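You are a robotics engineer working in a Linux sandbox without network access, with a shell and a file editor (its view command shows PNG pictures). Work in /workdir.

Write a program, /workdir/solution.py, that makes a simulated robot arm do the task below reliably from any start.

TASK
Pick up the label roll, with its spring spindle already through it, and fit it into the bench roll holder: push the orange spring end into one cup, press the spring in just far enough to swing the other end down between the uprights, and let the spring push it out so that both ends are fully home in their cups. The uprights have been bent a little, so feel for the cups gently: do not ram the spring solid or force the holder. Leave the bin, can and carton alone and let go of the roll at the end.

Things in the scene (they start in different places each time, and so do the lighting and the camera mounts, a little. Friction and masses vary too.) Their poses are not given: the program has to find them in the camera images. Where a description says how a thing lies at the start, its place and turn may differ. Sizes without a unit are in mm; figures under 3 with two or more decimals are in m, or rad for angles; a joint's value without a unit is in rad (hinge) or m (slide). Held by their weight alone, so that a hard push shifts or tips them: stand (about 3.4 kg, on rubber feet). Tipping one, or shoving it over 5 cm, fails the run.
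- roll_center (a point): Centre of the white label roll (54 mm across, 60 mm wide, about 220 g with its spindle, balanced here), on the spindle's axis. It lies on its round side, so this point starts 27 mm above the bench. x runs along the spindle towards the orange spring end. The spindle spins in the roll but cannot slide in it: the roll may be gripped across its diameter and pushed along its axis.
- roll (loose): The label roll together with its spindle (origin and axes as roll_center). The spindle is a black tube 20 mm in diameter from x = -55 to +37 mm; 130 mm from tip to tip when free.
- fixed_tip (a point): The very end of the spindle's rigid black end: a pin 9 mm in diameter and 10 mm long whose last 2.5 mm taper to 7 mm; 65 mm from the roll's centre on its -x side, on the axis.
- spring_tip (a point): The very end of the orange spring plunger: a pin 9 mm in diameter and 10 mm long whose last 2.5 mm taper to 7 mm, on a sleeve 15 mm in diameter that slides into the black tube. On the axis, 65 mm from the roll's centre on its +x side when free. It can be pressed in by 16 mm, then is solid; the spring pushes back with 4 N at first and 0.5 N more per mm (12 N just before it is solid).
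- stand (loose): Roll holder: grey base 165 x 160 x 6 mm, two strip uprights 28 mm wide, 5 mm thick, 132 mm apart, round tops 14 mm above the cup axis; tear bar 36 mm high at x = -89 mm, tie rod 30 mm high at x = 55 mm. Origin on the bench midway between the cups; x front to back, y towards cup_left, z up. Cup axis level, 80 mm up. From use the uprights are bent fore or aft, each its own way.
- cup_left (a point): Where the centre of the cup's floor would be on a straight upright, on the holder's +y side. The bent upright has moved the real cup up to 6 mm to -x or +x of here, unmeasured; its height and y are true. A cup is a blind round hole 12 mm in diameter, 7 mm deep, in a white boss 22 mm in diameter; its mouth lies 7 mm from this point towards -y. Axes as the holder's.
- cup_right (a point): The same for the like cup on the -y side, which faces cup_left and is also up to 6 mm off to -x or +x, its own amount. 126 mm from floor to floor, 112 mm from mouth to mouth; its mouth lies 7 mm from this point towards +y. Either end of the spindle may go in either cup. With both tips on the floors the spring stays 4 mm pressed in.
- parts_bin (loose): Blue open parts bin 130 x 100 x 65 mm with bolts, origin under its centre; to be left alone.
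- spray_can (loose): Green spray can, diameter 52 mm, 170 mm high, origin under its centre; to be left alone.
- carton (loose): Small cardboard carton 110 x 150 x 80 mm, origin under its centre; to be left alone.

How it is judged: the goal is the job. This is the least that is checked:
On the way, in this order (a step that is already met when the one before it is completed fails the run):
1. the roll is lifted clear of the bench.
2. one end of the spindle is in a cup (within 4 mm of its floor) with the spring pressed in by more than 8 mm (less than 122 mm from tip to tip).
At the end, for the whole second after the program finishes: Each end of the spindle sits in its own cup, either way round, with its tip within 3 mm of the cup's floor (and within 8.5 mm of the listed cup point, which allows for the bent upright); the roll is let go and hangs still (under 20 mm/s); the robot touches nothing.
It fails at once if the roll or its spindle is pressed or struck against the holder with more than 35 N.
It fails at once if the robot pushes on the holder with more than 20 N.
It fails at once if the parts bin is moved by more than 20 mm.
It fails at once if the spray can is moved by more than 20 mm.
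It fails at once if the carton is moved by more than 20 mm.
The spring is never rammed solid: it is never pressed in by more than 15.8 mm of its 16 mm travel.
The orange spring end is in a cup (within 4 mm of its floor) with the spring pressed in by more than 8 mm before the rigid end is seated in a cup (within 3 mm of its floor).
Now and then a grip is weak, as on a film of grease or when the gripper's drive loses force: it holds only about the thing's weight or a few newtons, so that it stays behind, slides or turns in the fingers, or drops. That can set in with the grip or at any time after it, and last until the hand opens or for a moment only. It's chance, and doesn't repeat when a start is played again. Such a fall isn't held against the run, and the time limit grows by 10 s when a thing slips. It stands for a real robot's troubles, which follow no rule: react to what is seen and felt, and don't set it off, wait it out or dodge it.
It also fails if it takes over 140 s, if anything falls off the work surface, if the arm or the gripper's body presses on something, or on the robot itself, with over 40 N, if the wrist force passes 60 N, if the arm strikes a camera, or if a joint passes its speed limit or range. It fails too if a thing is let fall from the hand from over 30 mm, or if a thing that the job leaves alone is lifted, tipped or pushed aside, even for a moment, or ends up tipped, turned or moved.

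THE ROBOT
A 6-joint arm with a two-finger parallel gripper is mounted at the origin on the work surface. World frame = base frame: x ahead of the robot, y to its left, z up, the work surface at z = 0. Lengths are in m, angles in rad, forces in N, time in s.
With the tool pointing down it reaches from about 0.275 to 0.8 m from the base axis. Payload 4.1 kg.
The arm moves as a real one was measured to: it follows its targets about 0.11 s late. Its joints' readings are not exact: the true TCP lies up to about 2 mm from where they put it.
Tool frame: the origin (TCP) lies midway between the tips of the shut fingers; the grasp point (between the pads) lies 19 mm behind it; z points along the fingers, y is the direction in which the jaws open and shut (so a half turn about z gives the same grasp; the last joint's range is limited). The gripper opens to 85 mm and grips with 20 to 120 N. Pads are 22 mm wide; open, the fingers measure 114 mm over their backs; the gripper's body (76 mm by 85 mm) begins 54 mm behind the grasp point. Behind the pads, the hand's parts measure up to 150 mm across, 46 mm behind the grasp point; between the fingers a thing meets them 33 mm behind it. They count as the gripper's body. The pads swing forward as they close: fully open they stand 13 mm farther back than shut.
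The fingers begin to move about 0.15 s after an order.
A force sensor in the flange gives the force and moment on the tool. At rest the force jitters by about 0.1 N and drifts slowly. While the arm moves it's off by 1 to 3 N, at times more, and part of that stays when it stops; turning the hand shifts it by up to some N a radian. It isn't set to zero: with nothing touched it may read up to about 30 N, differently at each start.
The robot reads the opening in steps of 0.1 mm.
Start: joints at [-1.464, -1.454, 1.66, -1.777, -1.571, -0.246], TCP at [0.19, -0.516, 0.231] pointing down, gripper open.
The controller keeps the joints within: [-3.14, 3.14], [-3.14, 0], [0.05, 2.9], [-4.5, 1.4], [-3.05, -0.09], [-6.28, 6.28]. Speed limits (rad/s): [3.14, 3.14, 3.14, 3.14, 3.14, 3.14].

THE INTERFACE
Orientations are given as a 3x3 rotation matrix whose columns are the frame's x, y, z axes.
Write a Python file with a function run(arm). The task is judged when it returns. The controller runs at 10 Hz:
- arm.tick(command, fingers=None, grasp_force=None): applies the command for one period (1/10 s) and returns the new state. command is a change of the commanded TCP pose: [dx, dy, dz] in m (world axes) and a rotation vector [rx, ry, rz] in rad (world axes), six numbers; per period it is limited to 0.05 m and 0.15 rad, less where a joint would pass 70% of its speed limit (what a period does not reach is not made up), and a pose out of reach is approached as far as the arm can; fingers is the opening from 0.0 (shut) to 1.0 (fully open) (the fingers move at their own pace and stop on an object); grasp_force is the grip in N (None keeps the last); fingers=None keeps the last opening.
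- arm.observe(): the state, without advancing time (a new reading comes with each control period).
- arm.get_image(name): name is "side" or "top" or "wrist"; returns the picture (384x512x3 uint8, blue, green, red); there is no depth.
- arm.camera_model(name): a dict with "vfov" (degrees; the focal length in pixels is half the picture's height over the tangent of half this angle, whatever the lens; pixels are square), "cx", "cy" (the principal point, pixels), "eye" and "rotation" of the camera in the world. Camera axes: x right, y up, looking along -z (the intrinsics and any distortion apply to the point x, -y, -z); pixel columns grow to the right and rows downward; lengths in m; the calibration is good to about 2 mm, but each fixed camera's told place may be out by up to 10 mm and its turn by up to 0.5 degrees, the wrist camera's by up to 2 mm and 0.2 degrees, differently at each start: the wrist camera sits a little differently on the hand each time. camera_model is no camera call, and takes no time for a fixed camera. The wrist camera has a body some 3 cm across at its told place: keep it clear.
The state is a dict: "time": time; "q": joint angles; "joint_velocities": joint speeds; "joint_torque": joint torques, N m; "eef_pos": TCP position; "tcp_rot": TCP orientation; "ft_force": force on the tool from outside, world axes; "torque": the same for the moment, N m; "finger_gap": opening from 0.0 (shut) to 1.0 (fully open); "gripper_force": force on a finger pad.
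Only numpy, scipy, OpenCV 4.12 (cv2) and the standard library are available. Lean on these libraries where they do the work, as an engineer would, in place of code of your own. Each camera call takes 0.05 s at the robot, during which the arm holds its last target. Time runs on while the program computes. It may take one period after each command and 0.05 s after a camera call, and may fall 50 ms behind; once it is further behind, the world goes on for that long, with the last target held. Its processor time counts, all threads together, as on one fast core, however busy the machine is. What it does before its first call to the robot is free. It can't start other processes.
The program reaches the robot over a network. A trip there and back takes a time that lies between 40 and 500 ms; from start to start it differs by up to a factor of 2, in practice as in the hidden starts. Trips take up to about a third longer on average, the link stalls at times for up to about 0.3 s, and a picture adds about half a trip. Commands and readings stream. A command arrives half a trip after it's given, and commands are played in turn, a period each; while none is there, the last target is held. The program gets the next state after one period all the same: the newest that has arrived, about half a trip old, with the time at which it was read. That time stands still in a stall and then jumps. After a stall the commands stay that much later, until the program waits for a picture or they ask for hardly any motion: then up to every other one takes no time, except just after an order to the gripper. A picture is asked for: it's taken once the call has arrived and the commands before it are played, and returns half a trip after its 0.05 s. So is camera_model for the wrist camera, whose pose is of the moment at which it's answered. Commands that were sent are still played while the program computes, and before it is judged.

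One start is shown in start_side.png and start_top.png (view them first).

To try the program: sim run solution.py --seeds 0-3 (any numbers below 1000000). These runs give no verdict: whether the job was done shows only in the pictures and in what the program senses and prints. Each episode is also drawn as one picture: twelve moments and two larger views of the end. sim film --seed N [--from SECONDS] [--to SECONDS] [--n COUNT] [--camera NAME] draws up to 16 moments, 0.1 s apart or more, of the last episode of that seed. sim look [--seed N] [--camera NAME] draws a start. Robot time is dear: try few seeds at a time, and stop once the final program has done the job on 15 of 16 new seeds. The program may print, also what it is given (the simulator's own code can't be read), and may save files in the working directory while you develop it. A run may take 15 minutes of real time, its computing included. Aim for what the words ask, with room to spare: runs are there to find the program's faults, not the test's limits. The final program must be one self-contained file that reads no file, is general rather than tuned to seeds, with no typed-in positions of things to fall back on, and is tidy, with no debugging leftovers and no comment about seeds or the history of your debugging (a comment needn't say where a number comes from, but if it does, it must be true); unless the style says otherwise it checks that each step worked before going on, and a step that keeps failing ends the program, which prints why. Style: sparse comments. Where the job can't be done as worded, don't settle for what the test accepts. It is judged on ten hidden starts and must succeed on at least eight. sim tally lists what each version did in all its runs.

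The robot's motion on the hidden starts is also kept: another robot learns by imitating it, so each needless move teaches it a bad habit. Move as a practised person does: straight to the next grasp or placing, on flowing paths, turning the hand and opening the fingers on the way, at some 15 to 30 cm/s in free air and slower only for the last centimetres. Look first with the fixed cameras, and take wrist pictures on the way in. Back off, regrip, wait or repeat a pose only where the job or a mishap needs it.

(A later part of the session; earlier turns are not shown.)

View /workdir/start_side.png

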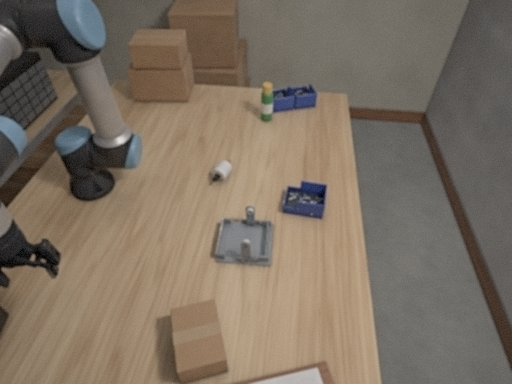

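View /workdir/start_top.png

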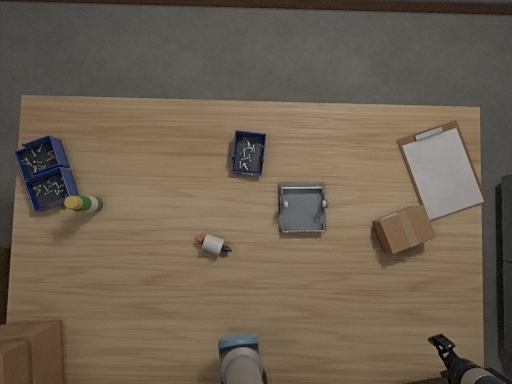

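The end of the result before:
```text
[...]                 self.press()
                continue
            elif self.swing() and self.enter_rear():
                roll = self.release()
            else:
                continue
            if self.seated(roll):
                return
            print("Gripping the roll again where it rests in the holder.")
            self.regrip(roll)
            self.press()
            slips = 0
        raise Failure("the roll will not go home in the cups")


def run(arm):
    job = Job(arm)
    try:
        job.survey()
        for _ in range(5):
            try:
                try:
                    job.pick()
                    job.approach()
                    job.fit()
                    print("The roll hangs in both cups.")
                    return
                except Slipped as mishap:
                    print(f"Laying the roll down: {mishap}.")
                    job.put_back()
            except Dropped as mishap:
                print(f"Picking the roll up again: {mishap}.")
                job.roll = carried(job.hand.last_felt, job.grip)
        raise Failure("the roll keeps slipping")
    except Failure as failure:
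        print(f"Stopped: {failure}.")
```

```bash
cd /workdir && ls pics/film_*_10[01]?.png && python3 -c "
import cv2,glob
f=sorted(glob.glob('pics/film_*_10[01]?.png'),key=lambda s:s[-8:])
print(cv2.imread(f[0]).shape)"; sim tally | tail -20
```

View /workdir/pics/film_45_1009.png

```bash
cd /workdir && sed -n 345,655p solution.py
```

```text
pics/film_37_1000.png
pics/film_37_1001.png
pics/film_37_1002.png
pics/film_37_1003.png
pics/film_37_1004.png
pics/film_37_1005.png
pics/film_37_1006.png
pics/film_37_1007.png
pics/film_45_1008.png
pics/film_45_1009.png
pics/film_45_1010.png
pics/film_45_1011.png
pics/film_45_1012.png
pics/film_45_1013.png
pics/film_45_1014.png
pics/film_45_1015.png
(1125, 1200, 3)
versions 1-8: 18 runs
version 9, dev.py: 1 runs, on seeds 8; peak wrist force 26 N, highest fall 31 mm, largest shift of a thing to be left alone 0 mm
version 10, dev.py: 1 runs, on seeds 9; peak wrist force 12 N, highest fall 0 mm, largest shift of a thing to be left alone 0 mm
version 11, dev.py: 1 runs, on seeds 10; peak wrist force 11 N, highest fall 0 mm, largest shift of a thing to be left alone 0 mm
version 12, dev.py: 1 runs, on seeds 11; peak wrist force 11 N, highest fall 0 mm, largest shift of a thing to be left alone 0 mm
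version 13, dev.py: 1 runs, on seeds 12; peak wrist force 11 N, highest fall 0 mm, largest shift of a thing to be left alone 0 mm
version 14, dev.py: 1 runs, on seeds 13; peak wrist force 12 N, highest fall 0 mm, largest shift of a thing to be left alone 0 mm
version 15, dev.py: 1 runs, on seeds 14; peak wrist force 17 N, highest fall 0 mm, largest shift of a thing to be left alone 0 mm
version 16, dev.py: 1 runs, on seeds 15; peak wrist force 11 N, highest fall 20 mm, largest shift of a thing to be left alone 0 mm
version 17, dev.py: 1 runs, on seeds 16; peak wrist force 55 N, highest fall 17 mm, largest shift of a thing to be left alone 0 mm
version 18, dev.py: 1 runs, on seeds 13; peak wrist force 12 N, highest fall 0 mm, largest shift of a thing to be left alone 0 mm
version 19, dev.py: 1 runs, on seeds 14; peak wrist force 13 N, highest fall 0 mm, largest shift of a thing to be left alone 0 mm
version 20, solution.py as it stands: 16 runs, on seeds 1000-1015; peak wrist force 12 N, highest fall 6 mm, largest shift of a thing to be left alone 0 mm
```

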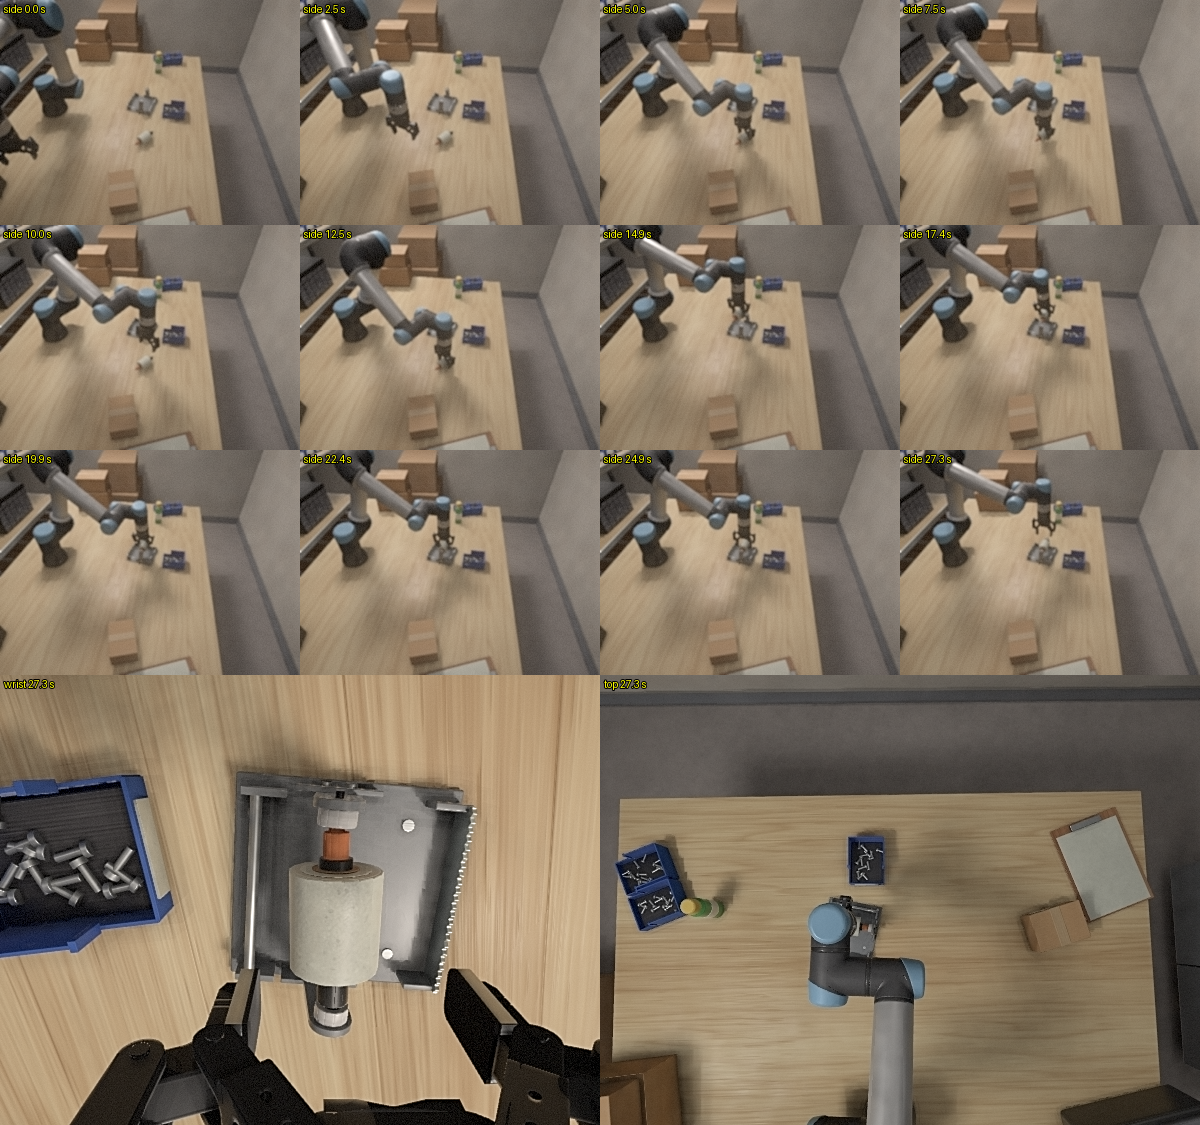

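```text

    pose, share, cover = refine(aim(guess))
    if share < 0.66 or abs(pose[4] - guess[4]) > 1.5 * DEG or abs(pose[2] - guess[2]) > 3 * MM:
        if lying:
            ray = (view.eye - guess[:3]) / (view.eye - guess[:3])[2]
            rises, steepest, reach = np.outer(range(0, 37, 6), ray), 40, (14, 5)
        else:
            rises, steepest, reach = np.outer(range(-12, 5, 4), UP), 24, (24, 2.2)
        poses = [guess + make_pose(rise * MM, 0, pitch * DEG)
                 for rise in rises for pitch in range(-steepest, steepest + 1, 4)]
        other = max((refine(aim(pose)) for pose in best_slides(poses, *reach, 6)), key=lambda fit: fit[2])
        if other[2] > 1.02 * cover:
            pose, share, cover = other
    return pose if share > 0.5 else None


# ---------------------------------------------------------------- clearance

def holder_points(holder):
    """Points on the parts that stand up from the holder's base."""
    boxes = [((-89, -89), (-70, 70), (20, 36)), ((52, 58), (-70, 70), (27, 33))]
    for side in (-1, 1):
        wall = sorted((66 * side, 71 * side))
        boxes += [((-18, 18), wall, (6, 90)), ((-14, 14), sorted((56 * side, 66 * side)), (70, 90)),
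                  ((-89, -62), wall, (6, 36)), ((35, 65), wall, (6, 36))]
    grids = [np.meshgrid(*(np.linspace(a, b, 1 + int(np.ceil((b - a) / 5))) for a, b in box)) for box in boxes]
    points = np.vstack([np.stack(grid, -1).reshape(-1, 3) for grid in grids])
    return holder[:3] + MM * points @ frame(holder).T


def hand_clearance(pose, points, floor):
    """Least distance of the ready hand from the points and from a level floor."""
    x, y, z = ((points - pose[:3]) @ frame(pose) / MM).T
    inner = READY_GAP / MM / 2
    outer = np.interp(z, (7, 35, 62), (inner + 11, inner + 16, 74))
    depth = np.interp(z, (35, 45, 68, 73), (12, 20, 20, 42))
    outside = np.maximum(0, [abs(x) - depth, abs(y) - outer, 7 - z])
    corners = pose[:3] + MM * np.array([(a, b * (inner + 10), 5) for a in (-11, 11) for b in (-1, 1)]) @ frame(pose).T
    return min(np.linalg.norm(outside, axis=0).min() * MM, corners[:, 2].min() - floor + 2 * MM)


def plan_grasp(roll, points):
    """The most square and central grasp that clears the holder."""
    options = []
    for depth, along, lean, upright in product((16, 11), (0, -10, 10), (0, -8, 8, -16, 16, -24, 24), (0, 0.5, 1)):
        pose = make_pose(roll[:3] + along * MM * axis(roll), roll[3], roll[4] * (1 - upright), lean * DEG)
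        pose = shifted(pose, -depth * MM * frame(pose)[:, 2])
        room = hand_clearance(pose, points, min(roll[2] - ROLL_RADIUS, 6 * MM)) / MM
        cost = abs(lean) + abs(along) - 3 * depth + 5 * upright - 20 * min(room, 6)
        options.append((cost, pose))
        if room >= 6 and len(options) == 1:
            break
    return min(options, key=lambda option: option[0])[1]


def plan_lift(hand, roll, holder):
    """Shifts, one after the other, that bring a fallen roll out from under the cups; none if it can just rise."""
    points = holder_points(holder)
    high = points[points[:, 2] > 60 * MM, :2]
    spindle = roll[:3] + np.linspace(-HALF_LENGTH, HALF_LENGTH, 14)[:, None] * axis(roll)

    def overhead(shift):
        return spatial.distance.cdist((spindle + shift)[:, :2], high).min()

    if overhead(np.zeros(3)) > 11 * MM:
        return []
    fore, left, _ = frame(holder).T
    top = spindle[spindle[:, 2].argmax()]
    reach = (top - holder[:3]) @ left
    hooked = max(abs(reach) - MOUTH_SPAN / 2 + 3 * MM, 0) if top[2] > 62 * MM else 0.0
    unhook = -np.sign(reach) * hooked * left + 2 * MM * UP
    shifts = [unhook + 4 * MM * UP + fore * s * MM for s in range(-50, 51, 5)]
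    return [unhook, max(shifts, key=lambda shift: min(overhead(shift), 12 * MM) - 0.02 * np.linalg.norm(shift)
                        + min(hand_clearance(shifted(hand, shift), points, 0.0), 4 * MM) * 3)]


# ---------------------------------------------------------------- motion

class Hand:
    """The arm, commanded by absolute TCP poses."""

    def __init__(self, arm):
        self.arm = arm
        self.camera = arm.camera_model("wrist")
        self.state = arm.observe()
        self.target = np.zeros(6)
        self.target = self.pose
        back = self.state["tcp_rot"].T
        self.camera_eye = back @ (self.camera["eye"] - self.state["eef_pos"])
        self.camera_rot = back @ self.camera["rotation"]
        self.opening = OPEN_GAP
        self.loaded = False
        self.last_felt = self.target

    @property
    def pose(self):
        turn = Rotation.from_matrix(self.state["tcp_rot"] @ FLIP).as_euler("ZYX")
        return np.r_[self.state["eef_pos"], self.target[3:] + wrap(turn - self.target[3:])]

    @property
    def gap(self):
        return self.state["finger_gap"] * OPEN_GAP

    @property
    def force(self):
        return np.asarray(self.state["ft_force"])

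    def weak(self):
        return self.state["gripper_force"] < 0.5 * GRIP_FORCE

    def nearest_yaw(self, yaw, place):
        """The same heading by the shortest turn that keeps the last joint well within its range at that place."""
        turn = wrap(yaw - self.target[3])
        last_joint = self.state["q"][5] - wrap(yaw - self.pose[3]) + angles(place[:3])[0] - angles(self.pose[:3])[0]
        if abs(last_joint) > 5.4 and abs(turn) > 0.5:
            turn += np.sign(last_joint) * 2 * np.pi
        return self.target[3] + turn

    def step(self, pose):
        turn = Rotation.from_matrix(frame(pose) @ frame(self.target).T).as_rotvec()
        self.state = self.arm.tick(np.r_[pose[:3] - self.target[:3], turn], self.opening / OPEN_GAP, GRIP_FORCE)
        self.target = pose
        self.check_load()

    def check_load(self):
        if self.loaded and self.gap < 47 * MM:
            self.loaded = False
            raise Dropped("the fingers are empty")
        if self.loaded and self.state["gripper_force"] > 5.0:
            self.last_felt = self.pose

    def hold(self, ticks):
        for _ in range(ticks):
            self.step(self.target)

    def move(self, *legs, stop=None, blend=5):
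        """Flow through (pose, speed) legs, rounding the corners; returns False if stop() ended the move."""
        poses, times = [self.target], [0.0]
        for pose, speed in legs:
            change = pose - poses[-1]
            times.append(times[-1] + max(np.linalg.norm(change[:3]) / speed, np.linalg.norm(change[3:]) / 1.25, 0.01))
            poses.append(pose)
        count = int(np.ceil(times[-1] / 0.1))
        ticks = np.arange(2 - blend, count + blend) * times[-1] / count
        window = np.hanning(blend + 2)[1:-1]
        path = [np.convolve(np.interp(ticks, times, column), window / window.sum(), "valid")
                for column in np.transpose(poses)]
        for pose in np.transpose(path):
            self.step(pose)
            if stop and stop():
                return False
        return True

    def still(self):
        return np.abs(self.state["joint_velocities"]).max() < 0.012

    def settle(self):
        for _ in range(15):
            self.hold(1)
            if self.still() and np.linalg.norm((self.pose - self.target)[:3]) < 1.5 * MM:
                return

    def creep(self, goal):
        """Feel straight towards the goal, under a millimetre ahead of the readings; stops on a touch."""
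        self.settle()
        start, origin, zero = self.target, self.pose[:3], self.force
        length = max(np.linalg.norm(goal[:3] - start[:3]), 0.1 * MM)
        way = (goal[:3] - start[:3]) / length
        for _ in range(250):
            done = (self.pose[:3] - origin) @ way
            if np.linalg.norm(self.force - zero) > 6.0 or done > length - 0.5 * MM:
                self.step(start + (goal - start) * min(done / length, 1))
                return
            self.step(start + (goal - start) * min((done + 0.9 * MM) / length, 1))

    def set_fingers(self, opening):
        """Order an opening and wait until the fingers have moved and stopped."""
        self.opening, self.loaded = opening, False
        start = self.gap
        for _ in range(20):
            gap, time = self.gap, self.state["time"]
            self.hold(1)
            if self.state["time"] > time and abs(self.gap - gap) < 0.5 * MM and abs(gap - start) > 1.5 * MM:
                return

    def close(self):
        self.set_fingers(GRIP_GAP)
        self.loaded = True
        self.check_load()

    def look(self):
        for _ in range(3):
            self.hold(2)
            image = self.arm.get_image("wrist")
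            self.state = self.arm.observe()
            if self.still():
                break
        self.check_load()
        shortfall = abs(self.pose - self.target)
        if shortfall[:3].max() > 4 * MM or shortfall[3:].max() > 0.02:
            self.target = self.pose  # the controller does not make up what its limits cut off
        rot = self.state["tcp_rot"]
        return View(image, dict(self.camera, eye=self.state["eef_pos"] + rot @ self.camera_eye,
                                rotation=rot @ self.camera_rot))

    def look_from(self, name):
        return View(self.arm.get_image(name), self.arm.camera_model(name))


# ---------------------------------------------------------------- the job

def spring_force(squeeze):
    return 4.0 + 0.5 * squeeze / MM


class Job:
    """The front cup takes the spring end (the nose), the rear cup the rigid end (the tail)."""

    def __init__(self, arm):
        self.hand = Hand(arm)
        self.holder = self.roll = None
        self.home = self.grasp = self.grip = None
        self.front = self.rear = self.zero = None
        self.sag = np.zeros(6)

    def survey(self):
        for name in ("top", "side", "top"):
            view = self.hand.look_from(name)
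            self.holder = spot_holder(view) if self.holder is None else self.holder
            self.roll = spot_roll(view) if self.roll is None else self.roll
            if self.holder is not None and self.roll is not None:
                return
        raise Failure("the fixed cameras do not show both the roll and the holder")

    # ---- picking

    def hover(self, height=0.125):
        hand = self.hand
        yaw = hand.nearest_yaw(self.roll[3], self.roll)
        legs = [(np.r_[hand.target[:2], 0.11, hand.target[3:]], 0.2)] if hand.target[2] < 0.11 else []
        hand.move(*legs, (make_pose([*(self.roll[:3] - 20 * MM * heading(yaw))[:2], height], yaw), 0.3))

    def search(self):
        self.hover(0.3)
        roll = spot_roll(self.hand.look())
        for name in ("top", "side"):
            if roll is None:
                roll = spot_roll(self.hand.look_from(name))
        if roll is None:
            raise Failure("the roll is nowhere to be seen")
        return roll

    def calibrate(self, roll):
        """The first close view of the roll corrects the top camera's offset and the wrist camera's height."""
        self.holder = shifted(self.holder, (roll - self.roll)[:3] * [1, 1, 0])
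        self.hand.camera_eye[2] += np.clip(roll[2] - ROLL_RADIUS, -3 * MM, 3 * MM)
        self.home = make_pose([*roll[:2], ROLL_RADIUS], roll[3])

    def locate(self):
        """Fit the roll from above; one that has been let go must be seen twice in the same place."""
        hand, previous = self.hand, None
        hand.opening = OPEN_GAP
        self.hover()
        for _ in range(10):
            view = hand.look()
            rough = spot_roll(view)
            if rough is None:
                self.roll = self.search()
                self.hover()
                continue
            roll = fit_roll(view, rough, lying=True)
            if roll is not None and self.home is None:
                self.calibrate(roll)
                previous = roll
            self.roll = rough if roll is None else roll
            offset = relative(hand.pose, self.roll)
            if np.linalg.norm(offset[:2] - [20 * MM, 0]) > 45 * MM or abs(offset[3]) > 0.5:
                self.hover()
            elif roll is not None and previous is not None and np.linalg.norm((roll - previous)[:2]) < 1.5 * MM:
                return
            previous = roll
        raise Failure("the roll cannot be made out, or does not lie still")

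    def pick(self):
        hand = self.hand
        self.locate()
        roll = self.roll
        if not 0.28 < np.linalg.norm(roll[:2]) < 0.8:
            raise Failure("the roll lies out of reach")
        roll[3] = hand.nearest_yaw(roll[3], roll)
        if abs(roll[4]) < 3 * DEG and roll[2] < 37 * MM:
            x, y = relative(self.holder, roll)[:2]
            on_base = abs(x - BASE_CENTRE) < 85 * MM and abs(y) < 85 * MM
            roll[2], roll[4] = ROLL_RADIUS + 6 * MM * on_base, 0.0
        points = holder_points(self.holder)
        self.grasp = plan_grasp(roll, points)
        self.grip, hand.last_felt = relative(self.grasp, roll), self.grasp

        def above(height):
            return shifted(self.grasp, height * MM * frame(self.grasp)[:, 2])

        hand.opening = READY_GAP
        tight = [h for h in range(0, 70, 2) if hand_clearance(above(h), points, -1.0) < 4 * MM]
        clear = max(tight) + 2 if tight else 0
        hand.move((above(max(70, clear + 25)), 0.2), (above(clear + 15), 0.18), (above(clear), 0.08))
        if tight:
            hand.creep(above(0))
            if np.linalg.norm((hand.target - self.grasp)[:3]) > 6 * MM:
                raise Dropped("the fingers met something on the way to the roll")
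        hand.close()
        if hand.gap > 2 * ROLL_RADIUS + 2 * MM:
```

```bash
cd /workdir && python3 -c "
import cv2,glob,numpy as np
f=sorted(glob.glob('pics/film_*_10[01]?.png'),key=lambda s:s[-8:])
t=[]
for s in f:
    im=cv2.imread(s)[675+70:675+400,220:460]
    im=cv2.resize(im,None,fx=1.5,fy=1.5,interpolation=cv2.INTER_CUBIC)
    cv2.putText(im,s[-8:-4],(5,22),0,0.7,(0,0,255),2); t.append(im)
for k in (0,1):
    cv2.imwrite(f'ends{k}.png',np.vstack([np.hstack(t[8*k+4*r:8*k+4*r+4]) for r in (0,1)]))
"; sim tally | head -20
```

View /workdir/ends0.png

View /workdir/ends1.png

```text
versions 1-8: 18 runs
version 9, dev.py: 1 runs, on seeds 8; peak wrist force 26 N, highest fall 31 mm, largest shift of a thing to be left alone 0 mm
version 10, dev.py: 1 runs, on seeds 9; peak wrist force 12 N, highest fall 0 mm, largest shift of a thing to be left alone 0 mm
version 11, dev.py: 1 runs, on seeds 10; peak wrist force 11 N, highest fall 0 mm, largest shift of a thing to be left alone 0 mm
version 12, dev.py: 1 runs, on seeds 11; peak wrist force 11 N, highest fall 0 mm, largest shift of a thing to be left alone 0 mm
version 13, dev.py: 1 runs, on seeds 12; peak wrist force 11 N, highest fall 0 mm, largest shift of a thing to be left alone 0 mm
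version 14, dev.py: 1 runs, on seeds 13; peak wrist force 12 N, highest fall 0 mm, largest shift of a thing to be left alone 0 mm
version 15, dev.py: 1 runs, on seeds 14; peak wrist force 17 N, highest fall 0 mm, largest shift of a thing to be left alone 0 mm
version 16, dev.py: 1 runs, on seeds 15; peak wrist force 11 N, highest fall 20 mm, largest shift of a thing to be left alone 0 mm
version 17, dev.py: 1 runs, on seeds 16; peak wrist force 55 N, highest fall 17 mm, largest shift of a thing to be left alone 0 mm
version 18, dev.py: 1 runs, on seeds 13; peak wrist force 12 N, highest fall 0 mm, largest shift of a thing to be left alone 0 mm
version 19, dev.py: 1 runs, on seeds 14; peak wrist force 13 N, highest fall 0 mm, largest shift of a thing to be left alone 0 mm
version 20, solution.py as it stands: 16 runs, on seeds 1000-1015; peak wrist force 12 N, highest fall 6 mm, largest shift of a thing to be left alone 0 mm
```

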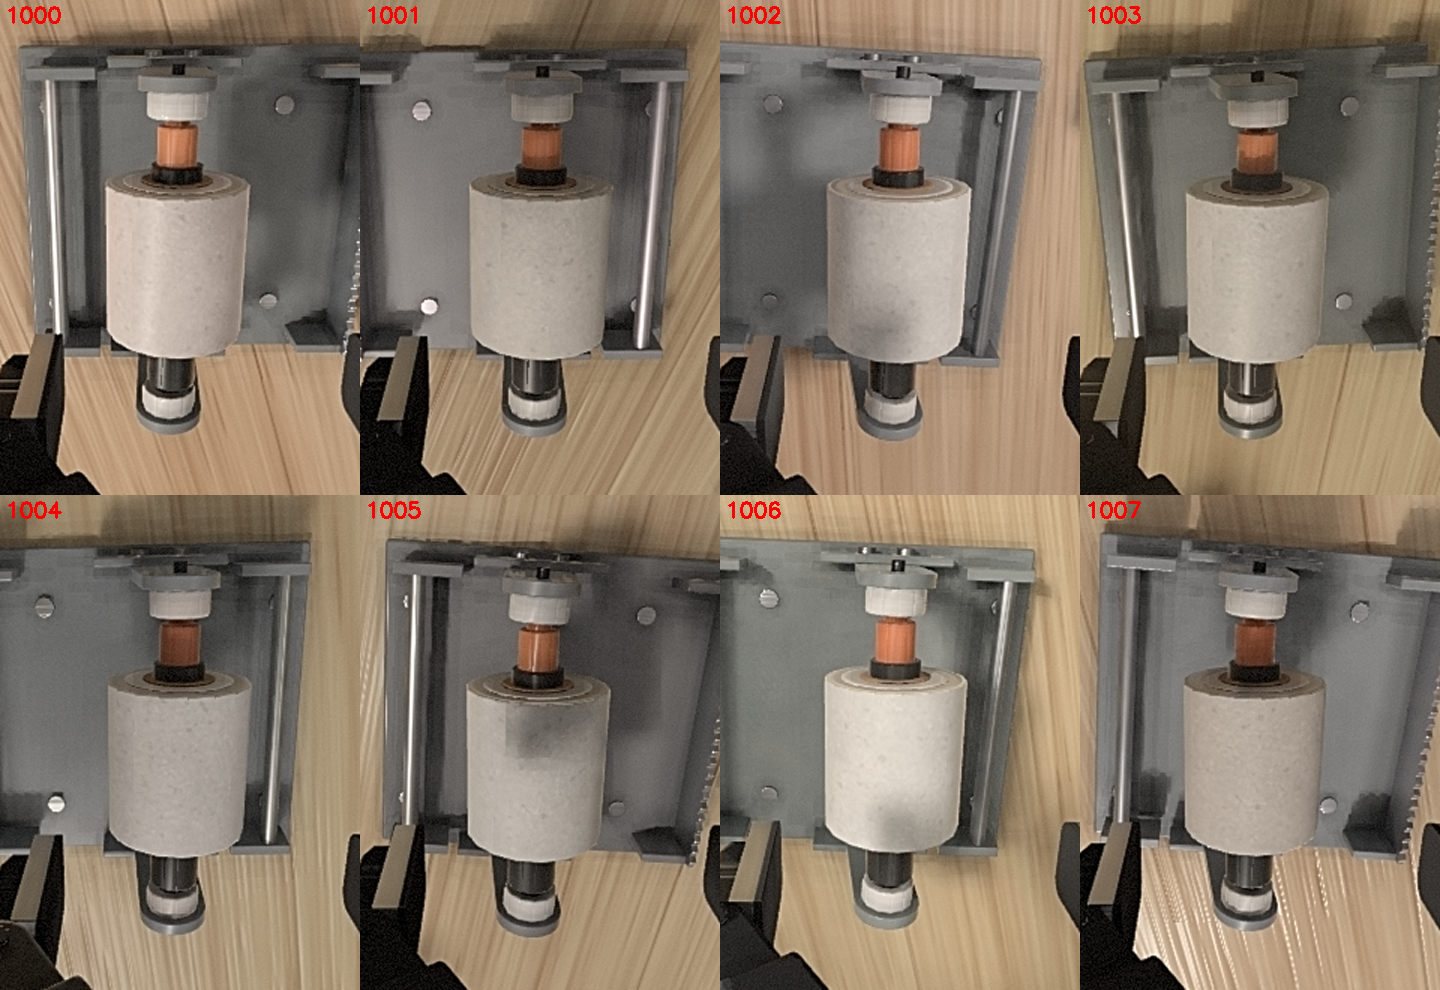

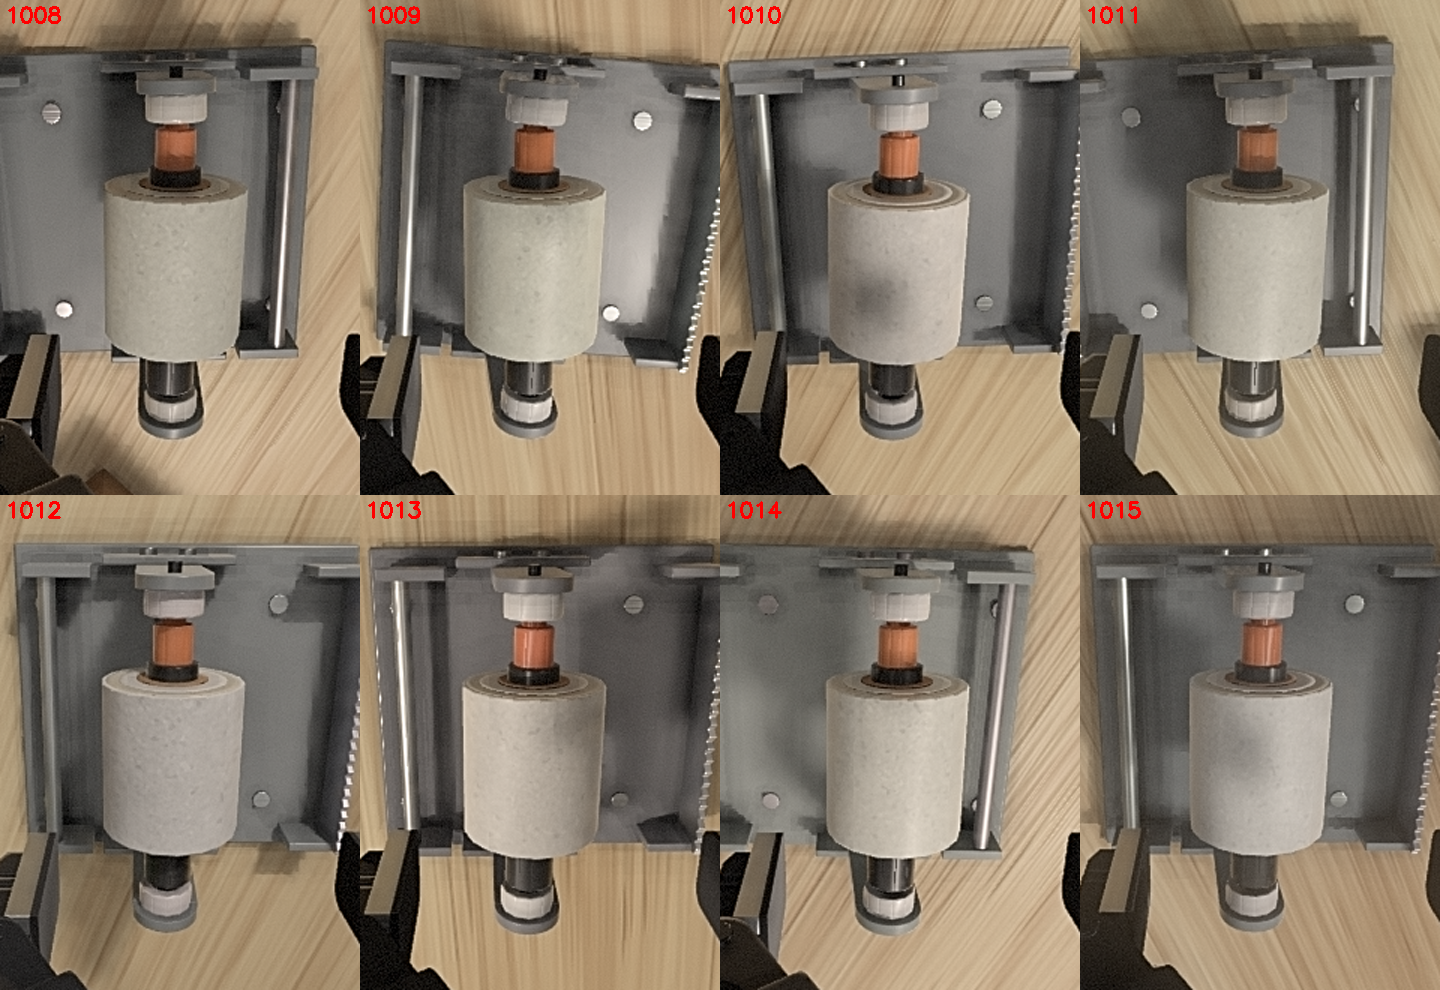

